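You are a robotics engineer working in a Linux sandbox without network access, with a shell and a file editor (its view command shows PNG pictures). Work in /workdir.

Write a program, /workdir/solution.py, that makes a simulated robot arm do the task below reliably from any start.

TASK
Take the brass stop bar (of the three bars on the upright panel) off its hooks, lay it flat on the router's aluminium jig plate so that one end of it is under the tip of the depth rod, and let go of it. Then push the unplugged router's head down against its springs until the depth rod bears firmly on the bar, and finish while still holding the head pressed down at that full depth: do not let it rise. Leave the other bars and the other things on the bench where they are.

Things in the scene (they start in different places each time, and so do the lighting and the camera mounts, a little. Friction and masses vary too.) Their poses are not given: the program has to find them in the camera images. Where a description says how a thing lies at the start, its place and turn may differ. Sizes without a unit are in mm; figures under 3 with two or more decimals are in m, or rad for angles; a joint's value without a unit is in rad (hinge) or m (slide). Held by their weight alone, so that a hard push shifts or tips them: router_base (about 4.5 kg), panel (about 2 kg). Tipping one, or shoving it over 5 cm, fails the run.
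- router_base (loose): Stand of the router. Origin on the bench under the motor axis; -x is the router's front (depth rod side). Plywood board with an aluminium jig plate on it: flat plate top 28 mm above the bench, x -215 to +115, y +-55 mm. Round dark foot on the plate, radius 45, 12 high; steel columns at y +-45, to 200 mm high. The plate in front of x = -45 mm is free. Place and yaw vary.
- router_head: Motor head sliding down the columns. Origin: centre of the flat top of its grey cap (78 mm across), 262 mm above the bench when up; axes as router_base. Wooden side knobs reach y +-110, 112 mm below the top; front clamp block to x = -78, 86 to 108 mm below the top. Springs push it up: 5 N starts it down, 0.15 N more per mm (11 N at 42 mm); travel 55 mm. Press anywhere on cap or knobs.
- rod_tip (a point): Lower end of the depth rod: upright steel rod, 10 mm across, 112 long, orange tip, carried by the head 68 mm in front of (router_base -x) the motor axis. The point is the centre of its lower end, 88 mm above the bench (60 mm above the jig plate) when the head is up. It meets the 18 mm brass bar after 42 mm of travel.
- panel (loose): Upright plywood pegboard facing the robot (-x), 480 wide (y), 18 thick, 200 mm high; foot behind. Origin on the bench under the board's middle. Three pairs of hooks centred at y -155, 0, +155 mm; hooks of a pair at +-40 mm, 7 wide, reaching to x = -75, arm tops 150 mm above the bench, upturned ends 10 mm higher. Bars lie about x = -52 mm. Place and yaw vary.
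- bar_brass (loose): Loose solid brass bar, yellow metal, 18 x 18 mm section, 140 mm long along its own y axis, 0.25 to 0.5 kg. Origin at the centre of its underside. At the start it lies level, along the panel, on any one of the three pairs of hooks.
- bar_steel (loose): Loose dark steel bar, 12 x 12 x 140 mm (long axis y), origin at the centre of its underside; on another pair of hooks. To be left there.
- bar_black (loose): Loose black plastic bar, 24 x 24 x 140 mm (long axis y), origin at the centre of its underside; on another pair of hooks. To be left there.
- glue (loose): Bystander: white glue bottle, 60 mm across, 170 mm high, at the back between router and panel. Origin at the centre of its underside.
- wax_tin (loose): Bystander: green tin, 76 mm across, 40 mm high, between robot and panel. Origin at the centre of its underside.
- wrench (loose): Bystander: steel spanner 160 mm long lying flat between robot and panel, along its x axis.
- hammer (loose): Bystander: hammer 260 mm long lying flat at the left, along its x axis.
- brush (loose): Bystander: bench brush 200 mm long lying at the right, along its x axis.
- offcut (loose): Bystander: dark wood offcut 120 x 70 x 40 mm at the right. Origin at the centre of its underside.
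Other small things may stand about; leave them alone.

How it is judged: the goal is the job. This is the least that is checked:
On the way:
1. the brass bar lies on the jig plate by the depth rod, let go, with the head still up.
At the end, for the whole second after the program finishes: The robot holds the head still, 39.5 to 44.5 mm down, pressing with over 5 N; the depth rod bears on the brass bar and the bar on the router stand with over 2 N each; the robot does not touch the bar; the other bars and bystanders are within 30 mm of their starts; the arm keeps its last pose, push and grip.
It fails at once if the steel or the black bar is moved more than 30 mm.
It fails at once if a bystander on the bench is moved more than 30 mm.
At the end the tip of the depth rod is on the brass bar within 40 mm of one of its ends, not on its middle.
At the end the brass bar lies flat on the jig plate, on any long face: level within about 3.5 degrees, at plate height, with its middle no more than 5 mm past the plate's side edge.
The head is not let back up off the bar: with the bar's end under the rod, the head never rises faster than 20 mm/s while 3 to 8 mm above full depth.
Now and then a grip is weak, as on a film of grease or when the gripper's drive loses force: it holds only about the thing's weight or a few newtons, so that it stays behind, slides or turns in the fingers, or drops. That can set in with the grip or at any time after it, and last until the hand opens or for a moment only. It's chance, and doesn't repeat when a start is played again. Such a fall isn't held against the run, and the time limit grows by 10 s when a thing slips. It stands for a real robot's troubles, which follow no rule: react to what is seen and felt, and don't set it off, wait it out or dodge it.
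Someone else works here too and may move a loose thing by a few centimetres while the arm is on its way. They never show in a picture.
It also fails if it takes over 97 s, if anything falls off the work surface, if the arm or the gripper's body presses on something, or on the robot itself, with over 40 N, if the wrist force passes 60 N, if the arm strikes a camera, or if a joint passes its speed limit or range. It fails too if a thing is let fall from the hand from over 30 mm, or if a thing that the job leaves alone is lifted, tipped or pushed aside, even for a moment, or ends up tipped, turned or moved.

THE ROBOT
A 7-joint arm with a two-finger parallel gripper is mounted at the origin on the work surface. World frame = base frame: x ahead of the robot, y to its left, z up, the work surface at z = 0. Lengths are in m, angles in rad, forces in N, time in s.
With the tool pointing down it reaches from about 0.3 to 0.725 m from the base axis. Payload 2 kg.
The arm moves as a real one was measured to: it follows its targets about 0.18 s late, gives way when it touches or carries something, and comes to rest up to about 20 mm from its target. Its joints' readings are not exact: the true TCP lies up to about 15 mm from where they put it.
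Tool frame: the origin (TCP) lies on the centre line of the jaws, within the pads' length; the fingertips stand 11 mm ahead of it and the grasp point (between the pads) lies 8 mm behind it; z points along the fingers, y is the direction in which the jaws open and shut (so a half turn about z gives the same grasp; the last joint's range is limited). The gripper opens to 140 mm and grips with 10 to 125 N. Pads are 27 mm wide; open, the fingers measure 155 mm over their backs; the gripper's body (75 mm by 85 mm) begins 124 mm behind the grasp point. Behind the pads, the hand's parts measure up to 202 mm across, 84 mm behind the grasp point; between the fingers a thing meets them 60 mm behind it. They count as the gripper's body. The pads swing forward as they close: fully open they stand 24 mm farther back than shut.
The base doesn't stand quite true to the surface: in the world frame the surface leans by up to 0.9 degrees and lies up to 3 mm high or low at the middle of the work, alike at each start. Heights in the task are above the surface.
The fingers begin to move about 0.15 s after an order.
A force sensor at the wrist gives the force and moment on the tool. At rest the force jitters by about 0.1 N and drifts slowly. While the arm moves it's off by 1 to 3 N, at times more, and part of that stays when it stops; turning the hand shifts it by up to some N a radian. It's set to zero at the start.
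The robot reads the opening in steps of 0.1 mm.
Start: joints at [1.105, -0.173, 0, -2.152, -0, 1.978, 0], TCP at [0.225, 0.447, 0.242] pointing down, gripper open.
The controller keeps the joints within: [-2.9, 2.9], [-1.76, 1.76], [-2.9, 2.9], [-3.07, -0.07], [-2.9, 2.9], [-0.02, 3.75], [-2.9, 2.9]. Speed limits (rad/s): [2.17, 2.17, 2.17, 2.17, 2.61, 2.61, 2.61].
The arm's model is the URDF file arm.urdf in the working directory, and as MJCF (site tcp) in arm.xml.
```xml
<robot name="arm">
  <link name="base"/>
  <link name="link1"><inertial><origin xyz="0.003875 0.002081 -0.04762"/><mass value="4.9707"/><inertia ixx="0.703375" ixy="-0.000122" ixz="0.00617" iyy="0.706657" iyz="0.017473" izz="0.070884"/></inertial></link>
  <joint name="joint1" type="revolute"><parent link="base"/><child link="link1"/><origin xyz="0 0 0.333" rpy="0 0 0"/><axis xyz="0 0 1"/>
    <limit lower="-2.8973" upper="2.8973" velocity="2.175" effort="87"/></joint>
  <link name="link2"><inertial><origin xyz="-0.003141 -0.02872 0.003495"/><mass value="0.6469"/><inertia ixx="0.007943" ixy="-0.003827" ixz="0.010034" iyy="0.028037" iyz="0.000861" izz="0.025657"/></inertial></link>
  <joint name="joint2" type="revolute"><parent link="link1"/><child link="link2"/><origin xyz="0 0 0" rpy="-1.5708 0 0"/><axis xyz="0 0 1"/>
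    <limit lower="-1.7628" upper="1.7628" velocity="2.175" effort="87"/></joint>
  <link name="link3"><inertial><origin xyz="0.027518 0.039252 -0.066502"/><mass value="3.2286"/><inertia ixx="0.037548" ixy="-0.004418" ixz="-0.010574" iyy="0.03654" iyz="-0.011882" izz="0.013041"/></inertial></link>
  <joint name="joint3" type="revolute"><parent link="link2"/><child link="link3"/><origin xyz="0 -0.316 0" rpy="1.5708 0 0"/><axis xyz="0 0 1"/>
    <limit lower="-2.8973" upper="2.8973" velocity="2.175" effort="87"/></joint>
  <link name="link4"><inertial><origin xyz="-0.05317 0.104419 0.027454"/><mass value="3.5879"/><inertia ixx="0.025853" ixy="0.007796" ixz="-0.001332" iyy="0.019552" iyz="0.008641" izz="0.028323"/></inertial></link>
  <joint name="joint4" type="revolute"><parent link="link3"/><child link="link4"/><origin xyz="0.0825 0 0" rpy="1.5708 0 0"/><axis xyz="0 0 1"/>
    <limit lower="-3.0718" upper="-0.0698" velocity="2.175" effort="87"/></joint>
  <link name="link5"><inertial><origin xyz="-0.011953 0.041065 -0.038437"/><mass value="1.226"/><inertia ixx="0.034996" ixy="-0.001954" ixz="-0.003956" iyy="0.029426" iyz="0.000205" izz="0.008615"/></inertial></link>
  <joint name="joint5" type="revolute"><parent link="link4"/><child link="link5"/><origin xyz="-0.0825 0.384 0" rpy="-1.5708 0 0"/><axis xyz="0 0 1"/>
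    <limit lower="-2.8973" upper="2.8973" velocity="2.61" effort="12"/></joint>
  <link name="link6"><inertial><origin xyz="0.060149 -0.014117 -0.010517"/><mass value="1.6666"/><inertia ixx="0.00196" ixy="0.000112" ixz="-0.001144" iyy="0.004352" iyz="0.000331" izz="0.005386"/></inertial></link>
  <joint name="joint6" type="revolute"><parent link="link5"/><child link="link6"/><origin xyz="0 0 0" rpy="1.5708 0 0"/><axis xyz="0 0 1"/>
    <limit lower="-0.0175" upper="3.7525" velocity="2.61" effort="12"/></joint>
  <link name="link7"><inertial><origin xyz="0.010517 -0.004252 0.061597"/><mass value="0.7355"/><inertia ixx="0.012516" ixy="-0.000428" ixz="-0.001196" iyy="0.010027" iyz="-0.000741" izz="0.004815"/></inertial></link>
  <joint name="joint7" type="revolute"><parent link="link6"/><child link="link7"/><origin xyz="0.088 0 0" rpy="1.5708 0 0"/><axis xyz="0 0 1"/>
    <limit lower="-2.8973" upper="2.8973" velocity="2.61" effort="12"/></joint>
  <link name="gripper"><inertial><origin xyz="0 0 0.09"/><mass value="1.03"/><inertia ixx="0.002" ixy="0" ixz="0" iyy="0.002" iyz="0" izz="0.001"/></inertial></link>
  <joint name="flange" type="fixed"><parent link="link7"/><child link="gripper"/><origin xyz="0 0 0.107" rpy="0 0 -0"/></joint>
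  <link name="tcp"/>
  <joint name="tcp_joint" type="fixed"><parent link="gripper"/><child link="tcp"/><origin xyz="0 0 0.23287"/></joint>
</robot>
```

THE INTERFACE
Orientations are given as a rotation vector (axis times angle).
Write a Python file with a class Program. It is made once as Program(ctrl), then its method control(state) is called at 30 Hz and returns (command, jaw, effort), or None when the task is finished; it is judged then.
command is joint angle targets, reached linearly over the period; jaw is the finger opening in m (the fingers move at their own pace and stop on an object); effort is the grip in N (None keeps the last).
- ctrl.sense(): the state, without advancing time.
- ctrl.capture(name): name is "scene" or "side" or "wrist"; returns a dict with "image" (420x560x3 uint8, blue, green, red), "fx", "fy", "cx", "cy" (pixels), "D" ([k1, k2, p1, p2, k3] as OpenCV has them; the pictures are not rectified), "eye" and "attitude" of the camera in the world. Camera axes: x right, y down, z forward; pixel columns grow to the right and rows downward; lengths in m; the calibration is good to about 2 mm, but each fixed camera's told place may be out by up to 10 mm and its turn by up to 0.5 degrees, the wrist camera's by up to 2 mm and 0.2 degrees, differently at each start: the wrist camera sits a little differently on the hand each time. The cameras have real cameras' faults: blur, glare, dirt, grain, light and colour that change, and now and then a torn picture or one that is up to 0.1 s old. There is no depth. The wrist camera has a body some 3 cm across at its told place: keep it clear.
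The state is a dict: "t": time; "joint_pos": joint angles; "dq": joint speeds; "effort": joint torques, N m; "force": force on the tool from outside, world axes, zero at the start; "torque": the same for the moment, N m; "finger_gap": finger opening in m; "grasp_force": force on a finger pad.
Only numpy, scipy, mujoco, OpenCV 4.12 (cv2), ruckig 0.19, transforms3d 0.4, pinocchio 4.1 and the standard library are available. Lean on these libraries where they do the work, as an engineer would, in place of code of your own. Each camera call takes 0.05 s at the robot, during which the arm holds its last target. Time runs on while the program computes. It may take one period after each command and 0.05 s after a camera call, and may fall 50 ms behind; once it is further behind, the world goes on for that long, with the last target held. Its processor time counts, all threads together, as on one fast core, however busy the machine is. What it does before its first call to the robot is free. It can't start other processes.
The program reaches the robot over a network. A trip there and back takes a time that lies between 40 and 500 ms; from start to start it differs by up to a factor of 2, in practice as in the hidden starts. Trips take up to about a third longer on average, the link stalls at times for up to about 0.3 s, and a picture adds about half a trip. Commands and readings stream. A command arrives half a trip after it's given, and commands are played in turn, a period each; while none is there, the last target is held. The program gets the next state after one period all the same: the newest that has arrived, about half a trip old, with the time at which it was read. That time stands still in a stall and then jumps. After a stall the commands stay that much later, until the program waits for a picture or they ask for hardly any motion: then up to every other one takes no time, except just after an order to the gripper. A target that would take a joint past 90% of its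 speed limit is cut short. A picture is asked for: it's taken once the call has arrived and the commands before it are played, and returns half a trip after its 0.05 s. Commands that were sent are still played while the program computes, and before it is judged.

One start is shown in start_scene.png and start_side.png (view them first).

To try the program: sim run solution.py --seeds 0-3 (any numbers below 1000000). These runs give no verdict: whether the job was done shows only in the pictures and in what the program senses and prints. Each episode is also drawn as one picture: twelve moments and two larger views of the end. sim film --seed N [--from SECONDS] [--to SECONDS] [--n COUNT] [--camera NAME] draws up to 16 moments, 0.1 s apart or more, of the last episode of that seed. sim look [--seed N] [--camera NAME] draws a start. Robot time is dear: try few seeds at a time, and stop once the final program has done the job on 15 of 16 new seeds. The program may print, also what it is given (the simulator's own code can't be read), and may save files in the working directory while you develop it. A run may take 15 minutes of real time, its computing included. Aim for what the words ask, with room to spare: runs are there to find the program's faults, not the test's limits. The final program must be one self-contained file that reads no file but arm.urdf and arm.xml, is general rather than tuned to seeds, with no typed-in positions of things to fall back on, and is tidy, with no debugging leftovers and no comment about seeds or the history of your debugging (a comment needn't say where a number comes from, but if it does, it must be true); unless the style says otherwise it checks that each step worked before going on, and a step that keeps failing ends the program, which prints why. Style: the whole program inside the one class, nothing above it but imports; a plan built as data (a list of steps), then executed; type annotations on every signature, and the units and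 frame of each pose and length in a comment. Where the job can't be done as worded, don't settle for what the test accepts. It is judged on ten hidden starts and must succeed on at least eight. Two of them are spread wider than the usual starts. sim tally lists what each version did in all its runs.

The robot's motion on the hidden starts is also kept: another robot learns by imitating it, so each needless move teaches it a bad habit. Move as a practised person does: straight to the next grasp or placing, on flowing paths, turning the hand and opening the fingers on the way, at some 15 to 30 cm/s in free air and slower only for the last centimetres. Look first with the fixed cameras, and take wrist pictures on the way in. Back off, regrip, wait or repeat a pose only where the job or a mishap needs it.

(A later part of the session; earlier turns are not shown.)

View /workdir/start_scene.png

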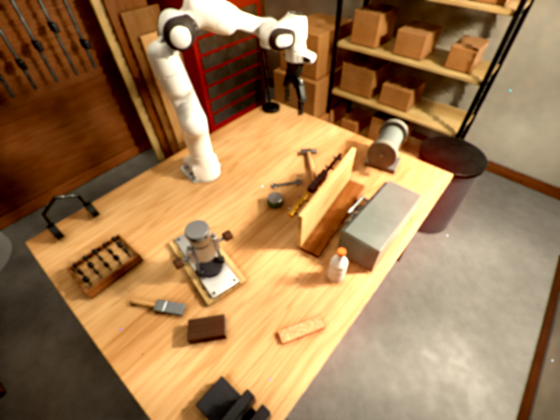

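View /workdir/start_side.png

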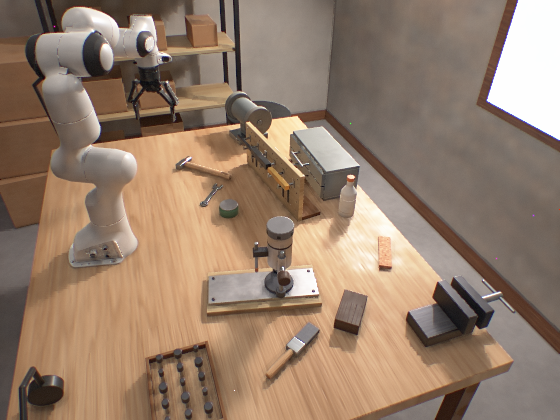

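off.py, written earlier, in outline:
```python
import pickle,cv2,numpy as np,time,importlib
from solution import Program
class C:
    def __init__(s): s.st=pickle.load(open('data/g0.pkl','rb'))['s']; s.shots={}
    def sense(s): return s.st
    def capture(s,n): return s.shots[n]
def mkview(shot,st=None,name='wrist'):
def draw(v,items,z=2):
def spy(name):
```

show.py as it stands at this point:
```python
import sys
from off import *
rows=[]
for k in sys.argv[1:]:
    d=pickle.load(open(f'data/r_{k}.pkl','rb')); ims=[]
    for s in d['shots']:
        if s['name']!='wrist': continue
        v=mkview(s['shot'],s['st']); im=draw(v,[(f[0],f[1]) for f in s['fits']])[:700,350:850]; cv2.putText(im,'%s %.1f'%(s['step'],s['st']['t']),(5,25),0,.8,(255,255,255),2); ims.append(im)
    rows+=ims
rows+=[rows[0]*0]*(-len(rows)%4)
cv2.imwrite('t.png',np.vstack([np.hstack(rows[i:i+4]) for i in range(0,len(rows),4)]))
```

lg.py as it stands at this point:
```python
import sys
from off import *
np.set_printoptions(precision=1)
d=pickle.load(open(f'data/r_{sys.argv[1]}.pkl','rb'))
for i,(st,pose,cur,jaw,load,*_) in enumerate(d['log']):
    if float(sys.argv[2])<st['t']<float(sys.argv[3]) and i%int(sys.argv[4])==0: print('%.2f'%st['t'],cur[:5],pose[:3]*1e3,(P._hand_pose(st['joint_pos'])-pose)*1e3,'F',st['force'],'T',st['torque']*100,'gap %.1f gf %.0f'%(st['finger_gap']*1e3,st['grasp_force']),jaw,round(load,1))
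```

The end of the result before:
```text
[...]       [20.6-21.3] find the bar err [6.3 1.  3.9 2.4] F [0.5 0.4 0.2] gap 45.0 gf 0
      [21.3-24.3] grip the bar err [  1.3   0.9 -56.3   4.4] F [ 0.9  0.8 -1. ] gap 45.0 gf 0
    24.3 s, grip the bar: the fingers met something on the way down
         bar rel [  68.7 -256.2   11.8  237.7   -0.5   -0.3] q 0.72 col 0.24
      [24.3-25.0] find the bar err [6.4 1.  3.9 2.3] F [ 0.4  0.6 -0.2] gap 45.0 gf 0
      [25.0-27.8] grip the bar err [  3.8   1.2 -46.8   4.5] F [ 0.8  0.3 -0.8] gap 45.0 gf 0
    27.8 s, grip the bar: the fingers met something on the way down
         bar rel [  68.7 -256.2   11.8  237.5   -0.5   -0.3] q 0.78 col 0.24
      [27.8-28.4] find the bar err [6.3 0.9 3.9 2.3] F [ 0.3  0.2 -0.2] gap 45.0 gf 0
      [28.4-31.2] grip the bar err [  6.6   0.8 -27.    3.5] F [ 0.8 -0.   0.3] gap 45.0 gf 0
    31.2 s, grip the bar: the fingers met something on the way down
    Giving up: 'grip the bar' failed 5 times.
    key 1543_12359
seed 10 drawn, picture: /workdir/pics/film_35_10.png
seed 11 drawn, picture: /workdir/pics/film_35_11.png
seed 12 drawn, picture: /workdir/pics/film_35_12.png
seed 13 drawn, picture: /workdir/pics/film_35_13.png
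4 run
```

```bash
cd /workdir; cat > v.py <<'E'
from off import *
rows=[]
for k in ['1845_12201','1760_12448','1494_12212','1543_12359']:
    d=pickle.load(open(f'data/r_{k}.pkl','rb')); S=[s for s in d['shots'] if s['name']=='wrist']
    rows.append(np.hstack([draw(mkview(s['shot'],s['st']),[] ,1) for s in S[1:4]]))
cv2.imwrite('t2.png',np.vstack(rows))
E
python v.py; python show.py 1845_12201; python lg.py 1845_12201 35.8 38.3 2;python lg.py 1845_12201 44.6 46.3 2; python lg.py 1494_12212 13 15.7 4
```

View /workdir/t2.png

View /workdir/t.png

```text
35.83 lay t [ 473.4 -150.7   46. ] [-18.4  10.6  23.    0.2  -9.6   2.2] F [ 0.4 -0.1 -5.2] T [22.3 51.3 -0.8] gap 14.5 gf 60 0.0 -3.7
35.92 lay t [ 473.7 -150.9   43.2] [-12.8   7.5  19.3  -0.   -6.4   1.8] F [ 0.8 -0.5 -4.5] T [18.4 41.7 -1.1] gap 14.5 gf 60 0.0 -3.7
35.98 lay t [ 473.9 -151.    41.6] [-8.8  5.4 17.5 -0.2 -4.9  1.6] F [ 0.7 -0.2 -3.8] T [18.1 41.1 -0. ] gap 14.5 gf 60 0.0 -3.7
36.04 lay t [ 474.  -151.1   41.1] [-5.7  3.9 15.8 -0.3 -4.5  1.5] F [ 1.  -0.2 -4.1] T [18.  40.4 -0.1] gap 14.5 gf 60 0.0 -3.7
36.08 lay t [ 474.  -151.1   41.1] [-3.8  3.  14.6 -0.4 -4.5  1.6] F [ 0.9  0.2 -3.7] T [17.6 40.2 -0.1] gap 14.5 gf 60 0.0 -3.7
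36.18 lay t [ 474.  -151.1   41.1] [-0.5  1.5 11.4 -0.5 -5.3  1.7] F [ 0.9  0.1 -2.9] T [17.9 39.1 -0.8] gap 14.5 gf 60 0.0 -2.7
36.25 lay t [ 474.  -151.1   41.1] [ 0.7  1.   9.1 -0.3 -5.8  1.8] F [-1.3  0.5 -0.2] T [15.9 49.8 -1.7] gap 14.5 gf 60 0.0 -1.0
36.31 lay t [ 474.  -151.1   41.1] [  3.    0.3   8.6   0.5 -10.8   2.7] F [-0.2  0.2  1.4] T [ 4.4 23.8 -0.9] gap 14.5 gf 60 0.0 0.0
36.38 lay t [ 474.  -151.1   41.1] [  4.6  -0.2   8.7   0.7 -13.9   3.3] F [ 0.3  0.3 -1. ] T [12.4 33.9 -0.5] gap 14.5 gf 60 0.0 0.0
36.44 lay t [ 474.  -151.1   41.1] [  4.9  -0.3   8.4   0.8 -14.1   3.3] F [-0.   0.1  0.3] T [ 7.8 34.3 -1.3] gap 14.5 gf 60 0.0 0.0
36.51 lay t [ 474.  -151.1   41.1] [  5.   -0.4   8.4   1.  -14.1   3.3] F [-0.5  0.1  1. ] T [ 6.2 25.4  0.2] gap 14.5 gf 60 0.0 0.0
37.04 lay t [ 474.  -151.1   41.1] [  4.9  -0.3   8.1   1.2 -13.8   3.1] F [-0.8  0.7  3.2] T [ 9.7 28.3 -0.6] gap 14.5 gf 60 0.045 0.0
37.12 lay t [ 474.  -151.1   41.1] [  4.9  -0.3   8.1   1.2 -13.8   3.1] F [-1.1  0.6  3.4] T [ 9.8 28.6 -0.2] gap 14.5 gf 60 0.045 0.0
37.20 lay t [ 474.  -151.1   41.1] [  4.9  -0.3   8.1   1.2 -13.8   3.1] F [-1.   0.6  3.5] T [10.1 28.7 -0.1] gap 14.5 gf 60 0.045 0.0
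37.25 lay t [ 474.  -151.1   41.1] [  4.9  -0.3   8.1   1.2 -13.8   3.1] F [-0.9  0.9  3.1] T [ 9.1 28.1 -0.4] gap 14.5 gf 60 0.045 0.0
37.33 lay t [ 474.  -151.1   41.1] [  4.9  -0.3   8.1   1.2 -13.8   3.1] F [-0.8  0.8  3.3] T [10.  27.9 -0.5] gap 14.5 gf 60 0.045 0.0
37.38 check [ 474.  -151.1   41.2] [  4.9  -0.4   7.8   1.2 -13.7   3. ] F [-0.   0.1  0.9] T [15.7 36.8  0.4] gap 22.4 gf 0 0.045 0.0
37.47 check [ 473.9 -151.    42. ] [  4.1  -0.1   5.3   1.3 -10.6   2.3] F [ 0.7 -0.2  0.2] T [17.1 34.3  0.2] gap 42.8 gf 0 0.045 0.0
37.51 check [ 473.6 -150.9   44.4] [ 3.8 -0.1  1.9  1.4 -8.7  1.9] F [ 0.5 -0.   0.5] T [15.6 33.8 -0.5] gap 44.8 gf 0 0.045 0.0
37.58 check [ 473.1 -150.6   48.9] [ 3.4 -0.  -4.3  1.6 -5.9  1.2] F [ 0.3  0.  -0.4] T [17.6 34.7  0.1] gap 45.0 gf 0 0.045 0.0
37.67 check [ 472.3 -150.3   56. ] [  3.6  -0.2 -12.6   1.9  -4.3   0.7] F [ 0.7 -0.4 -0.1] T [16.5 34.1 -0.2] gap 45.0 gf 0 0.045 0.0
37.73 check [ 471.1 -149.7   65.8] [  4.6  -0.7 -22.7   2.2  -4.6   0.6] F [ 0.3  0.  -0.3] T [16.6 35.3 -0.8] gap 45.0 gf 0 0.045 0.0
37.79 check [ 469.6 -149.1   78.3] [  6.1  -1.4 -35.1   2.6  -6.    0.6] F [ 0.3  0.5 -0.1] T [15.7 33.9 -0.8] gap 45.0 gf 0 0.045 0.0
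37.86 check [ 468.  -148.3   93.2] [  8.2  -2.2 -49.8   3.1  -8.1   0.8] F [0.4 0.2 0.1] T [16.5 32.7 -0.2] gap 45.0 gf 0 0.045 0.0
37.92 check [ 467.  -147.9  110.2] [  9.4  -2.8 -66.1   3.4  -9.1   0.3] F [ 0.7  0.1 -1. ] T [17.2 33.9 -0.1] gap 45.0 gf 0 0.045 0.0
37.99 check [ 466.7 -147.9  128.4] [  9.6  -3.  -82.4   3.4  -9.1  -0.8] F [ 0.3  0.4 -1.2] T [16.5 33.4 -0.1] gap 45.0 gf 0 0.045 0.0
38.02 check [ 467.  -148.1  147. ] [  9.1  -2.8 -99.3   3.2 -10.9  -1.3] F [ 0.2  0.2 -1.5] T [16.9 33.   0. ] gap 45.0 gf 0 0.045 0.0
38.12 check [ 467.8 -148.7  165.6] [   7.6   -2.5 -108.3    2.3   -8.6   -3. ] F [ 0.3 -0.3 -1. ] T [16.8 31.7 -0.6] gap 45.0 gf 0 0.0 0.0
38.20 check [ 469.1 -149.4  184.3] [   5.5   -1.9 -114.8    1.5   -8.4   -4.3] F [ 0.5 -0.7 -1.5] T [15.8 30.4 -0.5] gap 45.0 gf 0 0.0 0.0
38.25 check [ 470.6 -150.3  202.8] [   3.3   -1.  -123.     1.   -10.5   -5. ] F [ 1.  -0.6 -1.2] T [14.7 28.9 -0.9] gap 45.0 gf 0 0.0 0.0
44.65 grip  [ 476.1 -150.6   38.4] [ 0.2  1.3  1.5  0.8 -2.4  1.3] F [-0.7  0.4  3. ] T [25.5 69.4 -2.8] gap 45.0 gf 1 0.0 0.0
44.72 grip  [ 476.1 -150.6   38.4] [ 0.2  1.3  1.5  0.6 -2.4  1.3] F [-0.9  0.5  3. ] T [21.8 64.8 -2.1] gap 45.0 gf 2 0.0 0.0
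44.77 grip  [ 476.1 -150.6   38.4] [ 0.2  1.3  1.5  0.6 -2.5  1.3] F [-0.7  0.7  3.2] T [23.9 66.4 -3.1] gap 45.0 gf 2 0.0 0.0
44.84 grip  [ 476.1 -150.6   38.4] [ 0.2  1.3  1.5  0.6 -2.4  1.3] F [-0.7  0.6  3. ] T [26.  67.3 -3. ] gap 45.0 gf 1 0.0 0.0
44.92 grip  [ 476.1 -150.6   38.4] [ 0.2  1.3  1.5  0.6 -2.4  1.3] F [-1.   0.1  3. ] T [23.7 65.3 -2.2] gap 45.0 gf 1 0.0 0.0
44.98 grip  [ 476.1 -150.6   38.4] [ 0.4  0.7  2.   1.4 -3.6  0.4] F [-2.1 -0.5  7.6] T [-30.4 104.3  -5.5] gap 37.3 gf 4 0.0 0.0
45.03 grip  [ 476.1 -150.6   38.4] [ 0.8 -0.4  2.7  0.8 -5.5  0.1] F [-0.4 -0.9  4.2] T [-21.7  56.6  -3.9] gap 24.8 gf 2 0.0 0.0
45.10 carry [ 476.1 -150.6   38.5] [ 1.5 -1.1  3.5  0.2 -8.1  0.1] F [ 1.1 -0.  -1.3] T [18.2 12.5 -2. ] gap 14.6 gf 62 0.0 -3.7
45.17 carry [ 476.1 -150.6   38.9] [ 1.6 -1.1  2.9  0.2 -8.1  0.1] F [ 0.5 -0.3  1.3] T [ 7.7 35.6 -1. ] gap 14.6 gf 63 0.0 -3.7
45.24 carry [ 476.1 -150.6   40.4] [ 1.6 -1.1  1.4  0.2 -8.1  0.1] F [0.2 0.1 1.3] T [13.6 34.6 -0.8] gap 14.6 gf 63 0.0 -3.7
45.30 carry [ 476.1 -150.6   43.7] [ 1.6 -1.1 -1.9  0.2 -8.1  0.1] F [ 1.2 -0.1 -1.1] T [13.9 16.1 -0.2] gap 15.8 gf 46 0.0 -3.7
45.38 carry [ 476.1 -150.6   49.6] [ 1.5 -1.1 -7.9  0.2 -7.9  0.1] F [ 0.8 -0.1  0.3] T [12.4 20.8  0.6] gap 17.3 gf 13 0.0 -3.7
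45.44 carry [ 476.1 -150.6   58.1] [  1.6  -1.1 -16.5   0.2  -8.1   0.1] F [-0.3  0.3  0.4] T [25.6 49.3  0.5] gap 17.3 gf 12 0.0 -3.7
45.51 carry [ 476.1 -150.6   69.3] [  1.6  -1.1 -27.6   0.2  -8.1   0.1] F [0.2 0.3 0.7] T [22.3 51.2 -0.5] gap 17.3 gf 12 0.0 -3.7
45.57 carry [ 476.1 -150.6   82.4] [  1.6  -1.1 -40.7   0.2  -8.2   0.2] F [-0.1  0.5 -0.6] T [23.7 54.8 -1.2] gap 17.3 gf 12 0.0 -3.7
45.62 carry [ 475.  -150.    96.7] [  3.   -1.8 -54.7   0.3  -8.4   0.2] F [ 0.1  0.2 -1.2] T [16.7 48.2 -0.2] gap 17.3 gf 12 0.0 -3.7
45.70 carry [ 471.  -147.9  110.9] [  7.5  -4.3 -67.    0.5  -7.1  -0.5] F [-0.3  0.7 -1.6] T [33.7 40.9  2.2] gap 17.3 gf 11 0.0 -3.7
45.77 carry [ 463.2 -143.7  122.6] [ 16.7  -9.2 -74.    1.1  -5.1  -1. ] F [-0.  -0.2 -1.9] T [ 5.9 47.1 -0.7] gap 17.3 gf 10 0.0 -3.7
45.83 carry [ 452.6 -138.   129.2] [ 28.5 -15.4 -75.    2.3  -3.4  -1.5] F [ 0.2  0.5 -1.9] T [14.1 39.7 -0.5] gap 17.3 gf 9 0.0 -3.7
45.91 carry [ 442.3 -132.5  132.1] [ 40.4 -21.8 -67.5   3.1  -2.2  -1.7] F [ 0.4  0.  -1. ] T [17.  30.6 -0.8] gap 3.7 gf 0 0.0 -3.7
45.96 carry [ 435.3 -128.7  133.9] [ 48.4 -26.1 -60.2   3.6  -2.1  -1.8] F [ 0.6  0.3 -0.2] T [13.7 28.2 -0.9] gap 0.1 gf 0 0.0 -3.7
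46.02 carry [ 432.9 -127.5  134.5] [ 51.3 -27.5 -46.8   2.8  -2.2  -1.8] F [ 1.2 -0.3  0.1] T [11.1 20.9 -0.2] gap 0.0 gf 0 0.0 -3.7
46.10 carry [ 432.7 -127.4  134.6] [ 49.8 -26.1 -30.2   2.   -3.4  -1.6] F [ 1.1 -1.2 -0.6] T [ 9.8 14.  -0.4] gap 0.0 gf 0 0.0 -3.7
46.17 find  [ 432.8 -127.4  134.6] [ 45.5 -23.  -16.    2.9  -4.1  -1.5] F [ 1.5 -0.8  0.7] T [ 9.7 18.1  0.8] gap 0.0 gf 0 0.045 0.0
46.25 find  [ 433.6 -127.8  134.4] [ 36.5 -17.1  -1.6   2.4  -7.2  -1.4] F [0.2 0.3 1.7] T [11.1 21.4 -0.6] gap 0.0 gf 0 0.045 0.0
46.28 find  [ 435.6 -128.9  133.8] [ 30.4 -13.4   3.    1.8  -8.5  -1.2] F [ 0.9 -0.1  1.6] T [15.7 27.7  0.5] gap 0.0 gf 0 0.045 0.0
13.26 grip  [310.  419.9  97. ] [-0.8  1.8 -0.9  2.9 -3.3 -3.5] F [-0.4  0.3  0. ] T [21.6 25.3  1.3] gap 45.0 gf 0 0.045 0.0
13.38 grip  [309.8 420.2  90.1] [-0.6  1.6  6.   1.5 -3.4 -3.5] F [0.1 0.4 0.1] T [21.2 25.4  1.1] gap 45.0 gf 0 0.045 0.0
13.52 grip  [309.6 420.7  74.9] [-0.3  1.  21.2 -1.4 -3.5 -3.5] F [-0.1  0.4  0.1] T [20.8 25.1  1.5] gap 45.0 gf 0 0.045 0.0
13.64 grip  [309.4 421.   56.4] [-0.   1.  39.7 -2.7 -3.2 -2.3] F [0.2 0.3 0.3] T [22.4 24.9  1.7] gap 45.0 gf 0 0.045 0.0
13.78 grip  [309.4 421.1  40.4] [ 0.1  1.6 52.1 -1.8 -2.2  2.3] F [0.1 0.1 1. ] T [19.9 24.4  1.3] gap 45.0 gf 0 0.045 0.0
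13.93 grip  [309.4 421.1  30.9] [-0.3  1.9 48.5  0.4 -1.2  6.1] F [-0.4  0.9  1.5] T [19.  26.9  0.8] gap 45.0 gf 0 0.045 0.0
14.04 grip  [309.4 421.1  24.2] [-1.   1.7 38.9  1.8 -1.1  5.8] F [0.7 0.5 0.2] T [19.6 27.4  0.4] gap 45.0 gf 0 0.045 0.0
14.18 grip  [309.4 421.1  17.6] [-1.6  1.1 25.7  2.6 -1.4  1.7] F [ 0.3  0.2 -0.8] T [21.1 28.6  0.6] gap 45.0 gf 0 0.045 0.0
14.32 grip  [309.4 421.1  13.7] [-1.4  1.4 19.4  3.2 -1.7 -0.9] F [-2.6 -2.6 11.6] T [-132.8  111.3   -6.5] gap 45.1 gf 6 0.045 0.0
14.44 grip  [309.4 421.1  13.7] [-1.2  1.6 19.7  3.  -1.9  0.1] F [-1.6 -0.9  7.5] T [-43.1  91.8  -6.2] gap 45.1 gf 4 0.045 0.0
14.58 grip  [309.4 421.1  13.7] [-1.1  1.5 19.5  2.1 -2.1  0.7] F [-3.3 -1.3 12.3] T [-83.3 132.8 -10. ] gap 45.1 gf 6 0.045 0.0
14.72 grip  [309.4 421.1  14.1] [-1.1  1.5 19.1  1.7 -2.2  0.9] F [-3.2 -1.6 13. ] T [-89.6 140.7 -11.3] gap 45.1 gf 7 0.045 0.0
14.85 grip  [309.4 421.1  19. ] [-1.1  1.5 14.2  1.6 -2.2  0.9] F [-3.3 -1.7 13. ] T [-89.9 141.4 -10.8] gap 45.1 gf 7 0.045 0.0
14.98 grip  [309.4 421.1  33.1] [-1.1  1.5  0.1  1.6 -2.2  0.9] F [-3.3 -1.5 13. ] T [-90.3 141.3 -11.2] gap 45.1 gf 7 0.045 0.0
15.12 grip  [309.4 421.1  53.6] [ -1.1   1.5 -20.4   1.6  -2.2   0.9] F [-3.1 -1.6 12.9] T [-88.9 140.3 -11. ] gap 45.1 gf 7 0.045 0.0
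15.22 grip  [309.4 421.1  74.8] [ -1.1   1.5 -41.4   1.5  -2.2   0.9] F [-2.3 -0.5  7.6] T [-37.6 107.5  -7.8] gap 45.1 gf 4 0.045 0.0
15.38 grip  [309.4 421.1  90.6] [ -0.7   1.7 -55.2   2.1  -2.8  -2.6] F [-0.1  0.3 -1.2] T [23.4 29.8  0.4] gap 45.0 gf 0 0.045 0.0
15.51 grip  [309.4 421.1  97.1] [  0.7   2.5 -52.3   2.2  -4.8  -7.8] F [-0.4  0.8 -1.5] T [25.  27.8  2. ] gap 45.0 gf 0 0.045 0.0
15.65 grip  [309.4 421.1  98. ] [  2.8   3.7 -32.1   1.7  -5.8  -8.3] F [0.6 0.4 0.7] T [24.9 24.2  0.9] gap 45.0 gf 0 0.045 0.0
```

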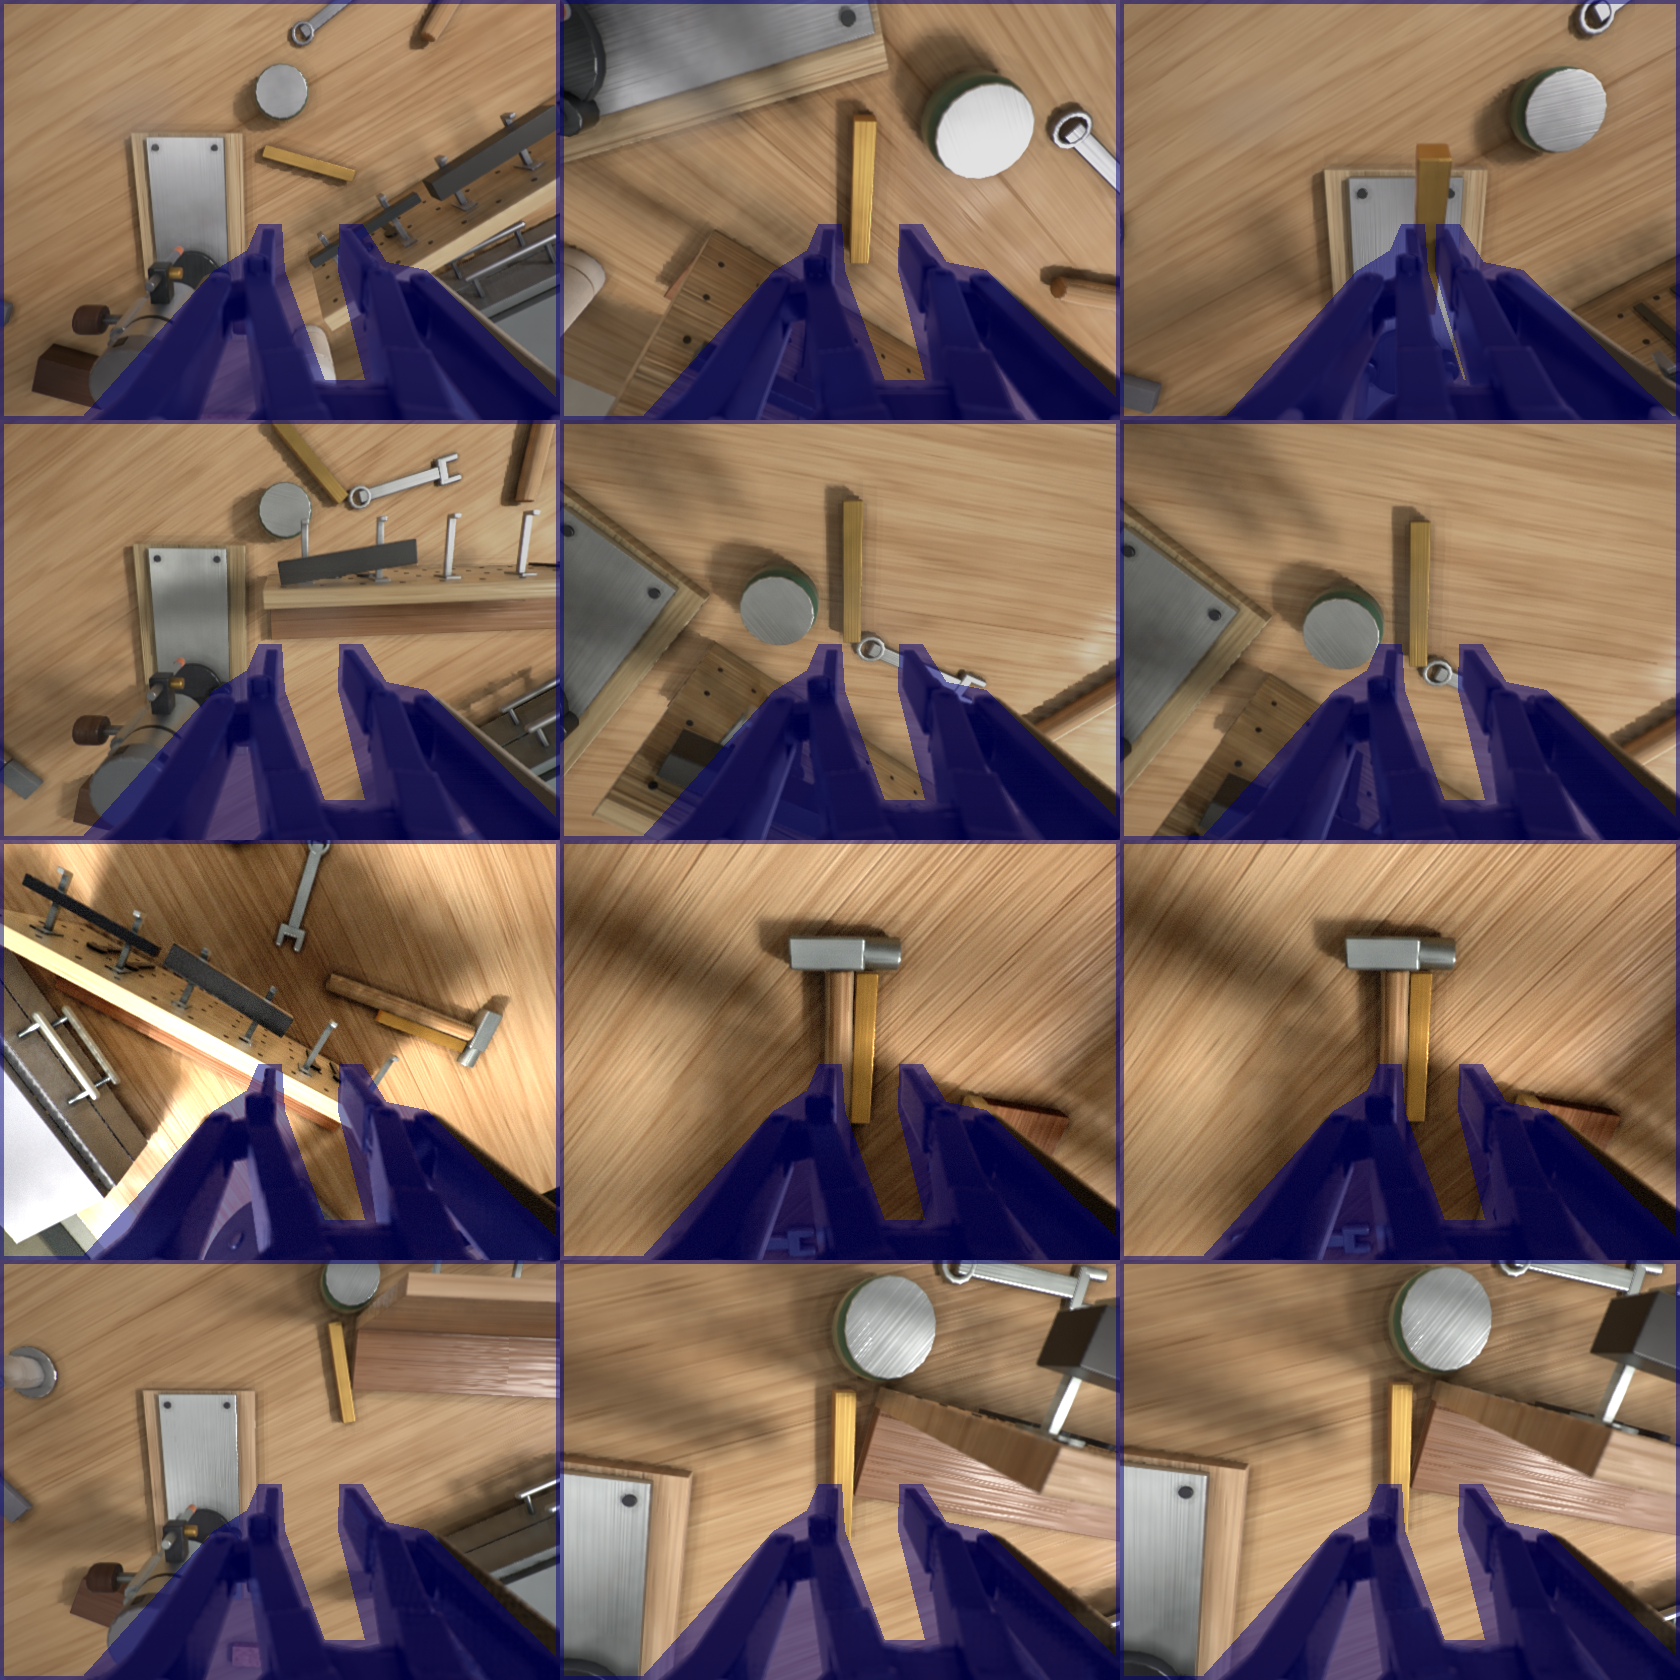

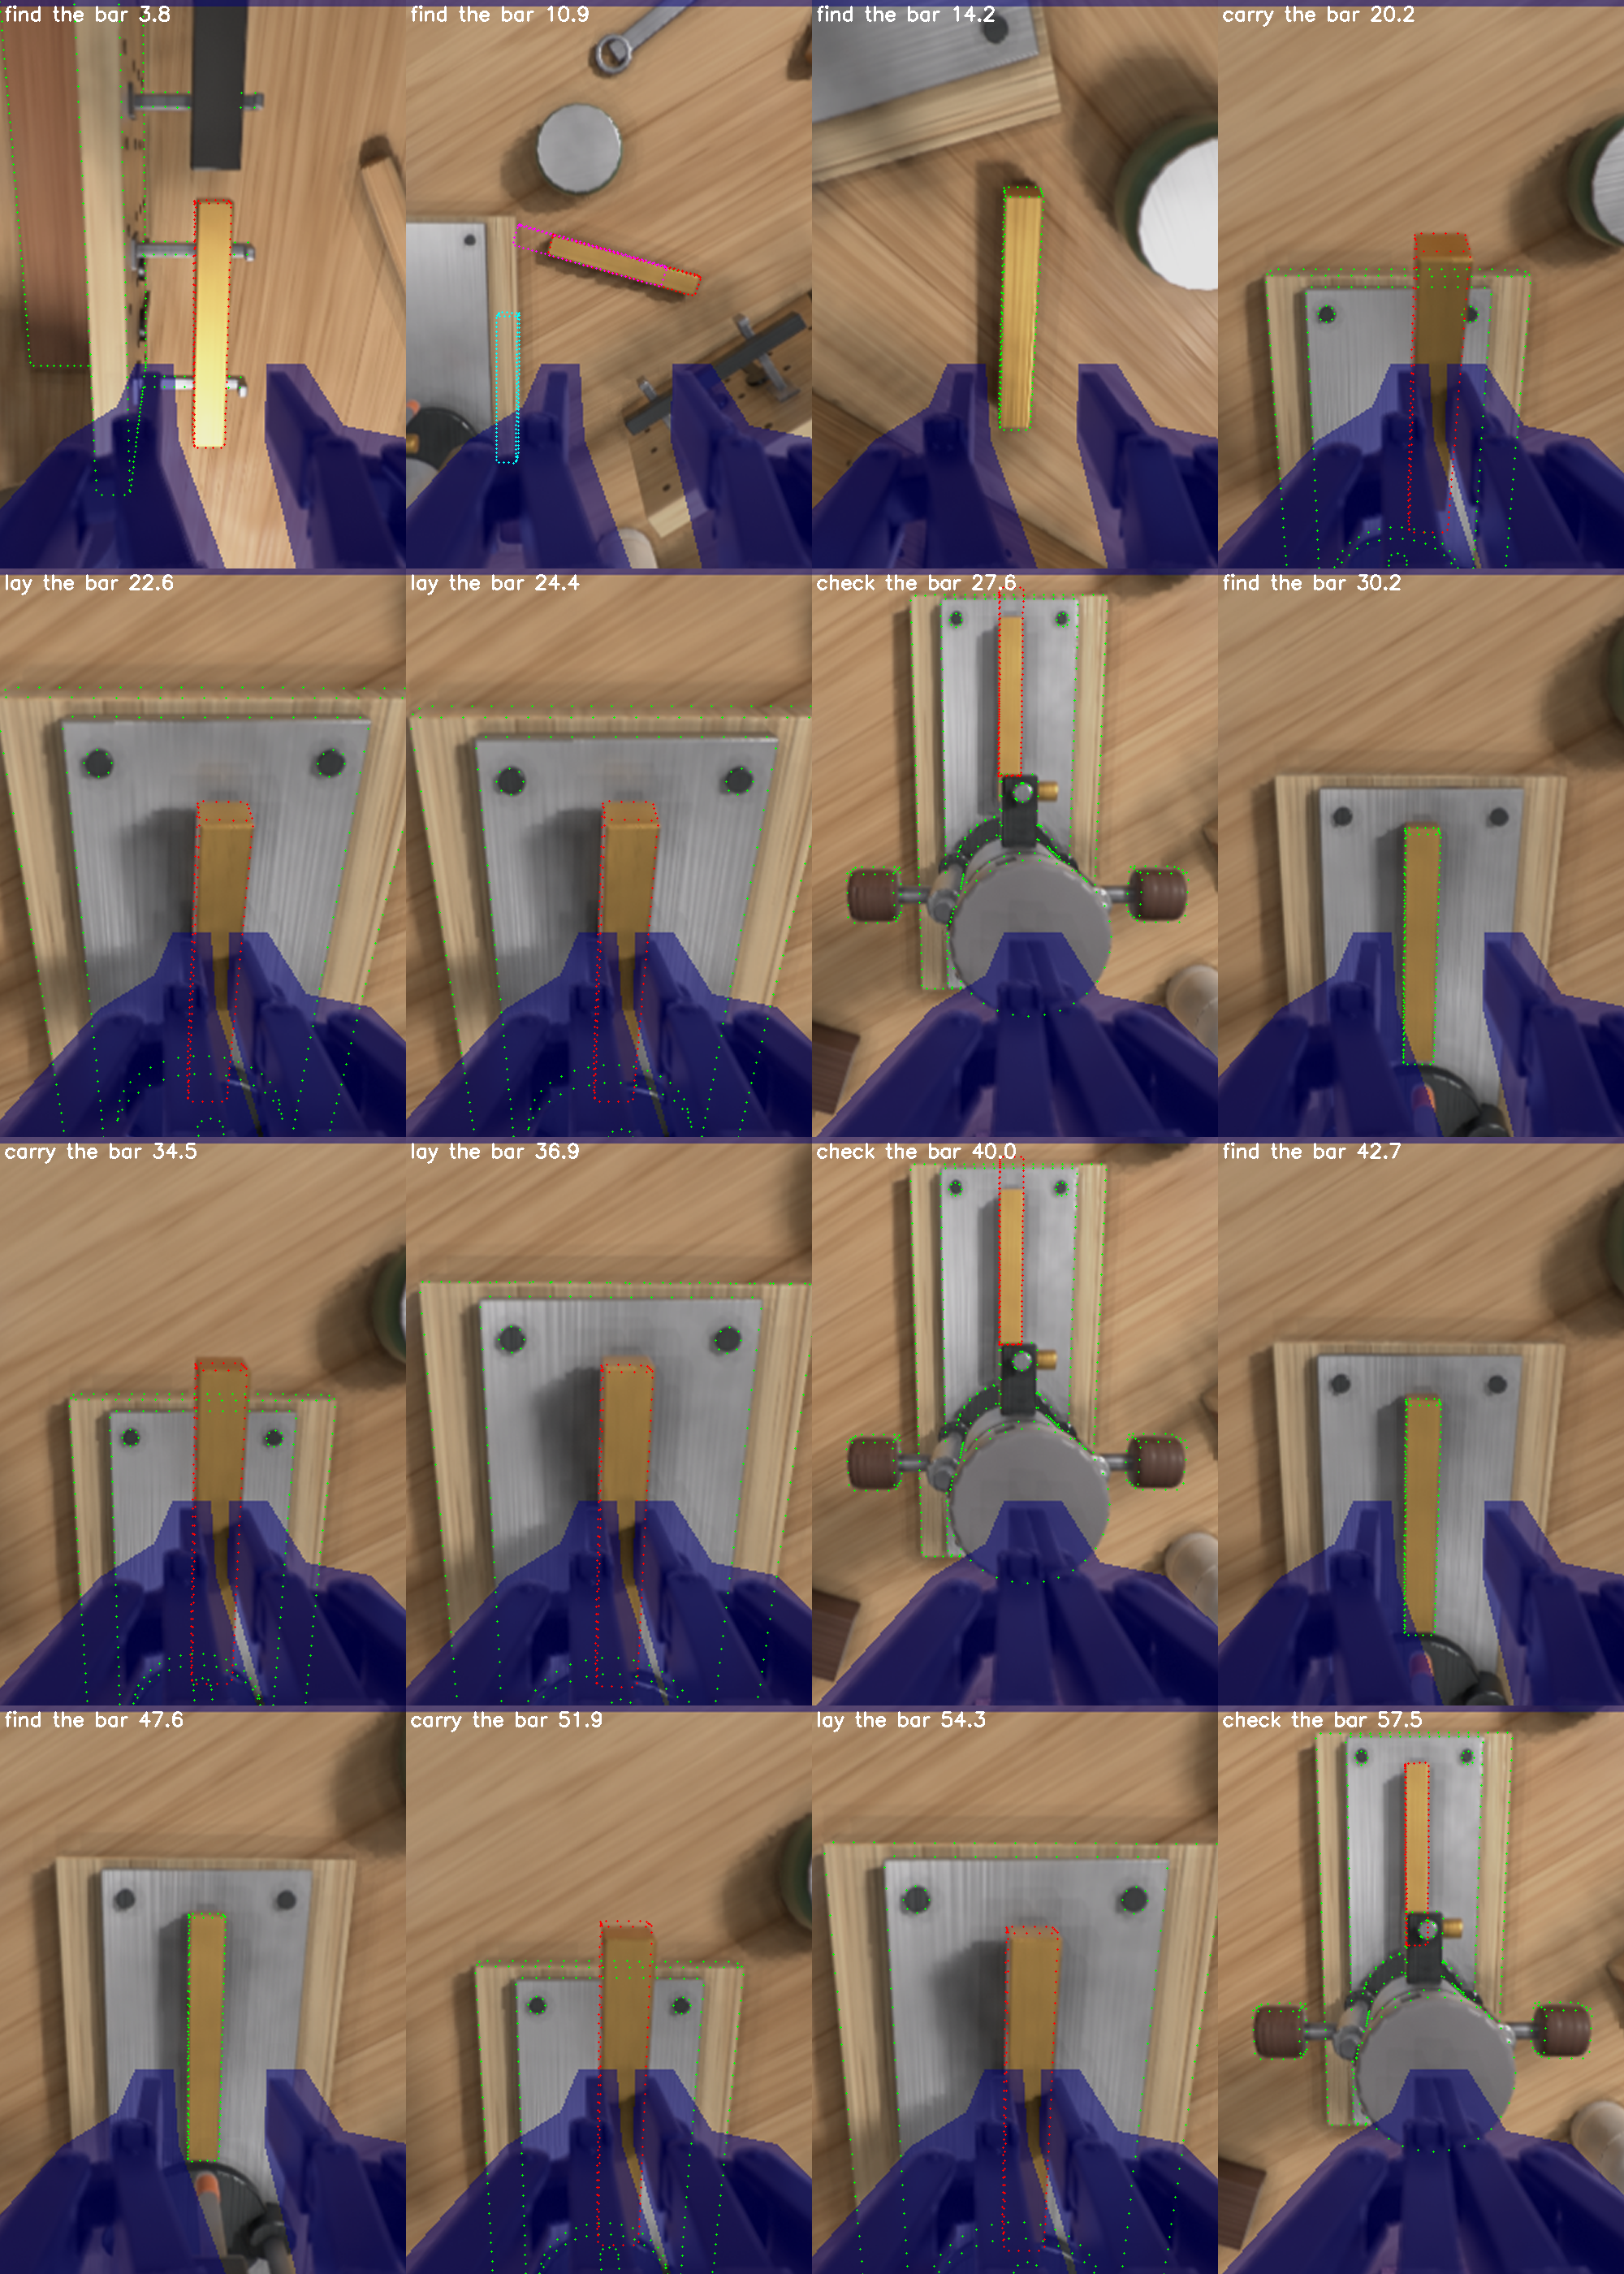

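```bash
cd /workdir; sim film --seed 10 --from 34.4 --to 37.9 --n 4 --camera side;  sim film --seed 10 --from 31.9 --to 37.9 --n 12 --camera wrist; python lg.py 1845_12201 31.9 33.6 2
```

```text
picture: /workdir/pics/part_0_10.png
picture: /workdir/pics/part_1_10.png
32.00 grip  [ 473.4 -150.9   38.5] [ 0.5  1.2  3.5  1.  -3.2  1.4] F [ 0.8  0.2 -0.2] T [16.4 31.1  0.4] gap 45.0 gf 0 0.045 0.0
32.07 grip  [ 473.4 -150.9   38.5] [ 0.5  1.2  2.2  1.  -2.6  1.3] F [ 0.5  0.1 -0.2] T [16.7 32.2  0.1] gap 45.0 gf 0 0.045 0.0
32.14 grip  [ 473.4 -150.9   38.5] [ 0.4  1.2  1.5  1.1 -2.3  1.2] F [-0.6  0.7  2.9] T [24.  63.1 -1.8] gap 45.0 gf 2 0.0 0.0
32.20 grip  [ 473.4 -150.9   38.5] [ 0.4  1.2  1.5  0.9 -2.4  1.2] F [-0.5  0.5  2.7] T [23.8 62.7 -2.6] gap 45.0 gf 1 0.0 0.0
32.25 grip  [ 473.4 -150.9   38.5] [ 0.4  1.2  1.5  0.7 -2.4  1.2] F [-0.6  0.5  2.3] T [23.  62.1 -2.8] gap 45.0 gf 1 0.0 0.0
32.31 grip  [ 473.4 -150.9   38.5] [ 0.4  1.2  1.5  0.6 -2.4  1.2] F [-0.6  0.5  2.7] T [24.  62.9 -2.4] gap 45.0 gf 1 0.0 0.0
32.40 grip  [ 473.4 -150.9   38.5] [ 0.4  1.2  1.5  0.6 -2.3  1.2] F [-0.4  0.6  2.8] T [22.5 63.1 -2.5] gap 45.0 gf 1 0.0 0.0
32.47 grip  [ 473.4 -150.9   38.5] [ 0.4  1.2  1.5  0.6 -2.3  1.2] F [-1.7 -1.4  4.6] T [-63.3 108.5 -10.9] gap 44.1 gf 3 0.0 0.0
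32.53 grip  [ 473.4 -150.9   38.5] [ 0.8 -0.3  2.5  1.2 -4.9 -0.1] F [-0.4 -0.7  3. ] T [-19.4  50.4  -3.2] gap 28.9 gf 1 0.0 0.0
32.58 grip  [ 473.4 -150.9   38.5] [ 1.3 -1.   3.   0.  -6.8  0.2] F [-6.7 -5.5 16.3] T [-231.3  259.3  -37.4] gap 16.8 gf 22 0.0 0.0
32.67 carry [ 473.4 -150.9   38.6] [ 1.6 -1.4  3.2  0.2 -8.  -0.2] F [ 0.8 -0.2  0.6] T [14.7 33.4 -1.6] gap 14.6 gf 63 0.0 -3.7
32.68 carry [ 473.4 -150.9   39.5] [ 1.6 -1.3  2.3  0.2 -8.  -0.2] F [ 0.4 -0.1  1.5] T [11.2 34.2 -1.7] gap 14.6 gf 63 0.0 -3.7
32.68 carry [ 473.4 -150.9   41.8] [ 1.6 -1.3 -0.   0.2 -8.  -0.2] F [ 0.4 -0.1  1.5] T [11.2 34.2 -1.7] gap 14.6 gf 63 0.0 -3.7
32.87 carry [ 473.4 -150.9   46.4] [ 1.6 -1.3 -4.6  0.2 -8.  -0.2] F [0.3 0.2 1.7] T [13.1 34.2 -0.8] gap 14.6 gf 63 0.0 -3.7
32.93 carry [ 473.4 -150.9   53.6] [  1.6  -1.3 -11.8   0.2  -8.   -0.2] F [ 0.4 -0.2  1.4] T [11.7 34.8 -1.4] gap 14.6 gf 63 0.0 -3.7
32.99 carry [ 473.4 -150.9   63.5] [  1.6  -1.4 -21.6   0.2  -8.1  -0.2] F [-0.3  0.2  1.8] T [19.  54.7 -1.2] gap 14.6 gf 63 0.0 -3.7
33.03 carry [ 473.4 -150.9   75.7] [  1.7  -1.4 -33.8   0.2  -8.3  -0.1] F [-0.4 -0.1  0.8] T [18.  58.3 -0.4] gap 14.6 gf 63 0.0 -3.7
33.09 carry [ 473.1 -150.7   89.4] [  2.   -1.5 -47.6   0.2  -8.3  -0.1] F [-0.3  0.1  0.7] T [18.5 62.2 -1.6] gap 14.6 gf 63 0.0 -3.7
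33.20 carry [ 470.9 -149.5  103.9] [  4.3  -2.8 -61.9   0.4  -8.4  -0.1] F [ 0.1  0.2 -2.5] T [19.1 42.6 -0.9] gap 14.6 gf 63 0.0 -3.7
33.27 carry [ 465.4 -146.4  117.2] [  9.6  -6.  -74.8   0.7  -6.3  -0.7] F [-0.   0.4 -4.2] T [24.9 44.9 -0.8] gap 14.6 gf 62 0.0 -3.7
33.33 carry [ 456.3 -141.2  126.6] [ 18.6 -11.3 -82.9   0.7  -2.4  -1.7] F [-0.1  0.6 -4.7] T [25.3 47.1 -1. ] gap 14.6 gf 62 0.0 -3.7
33.37 carry [ 445.8 -135.2  131. ] [ 29.2 -17.4 -85.2   1.2   0.5  -2.1] F [ 0.   0.4 -4.7] T [24.8 45.7 -0.5] gap 14.6 gf 62 0.0 -3.7
33.48 carry [ 436.7 -130.1  133.4] [ 39.7 -23.4 -77.1   1.6   6.4  -3.2] F [ 0.5  0.4 -4.8] T [23.8 38.3 -0. ] gap 14.6 gf 62 0.0 -3.7
33.53 carry [ 429.8 -126.1  135.3] [ 47.4 -27.9 -69.8   1.8   8.4  -3.7] F [ 0.6  0.  -5.1] T [19.8 35.2 -0.2] gap 14.6 gf 62 0.0 -3.7
33.56 carry [ 425.1 -123.5  136.5] [ 52.4 -30.7 -66.4   2.    9.   -3.9] F [ 0.7  0.1 -5.3] T [16.2 33.4 -0.4] gap 14.6 gf 62 0.0 -3.7
```

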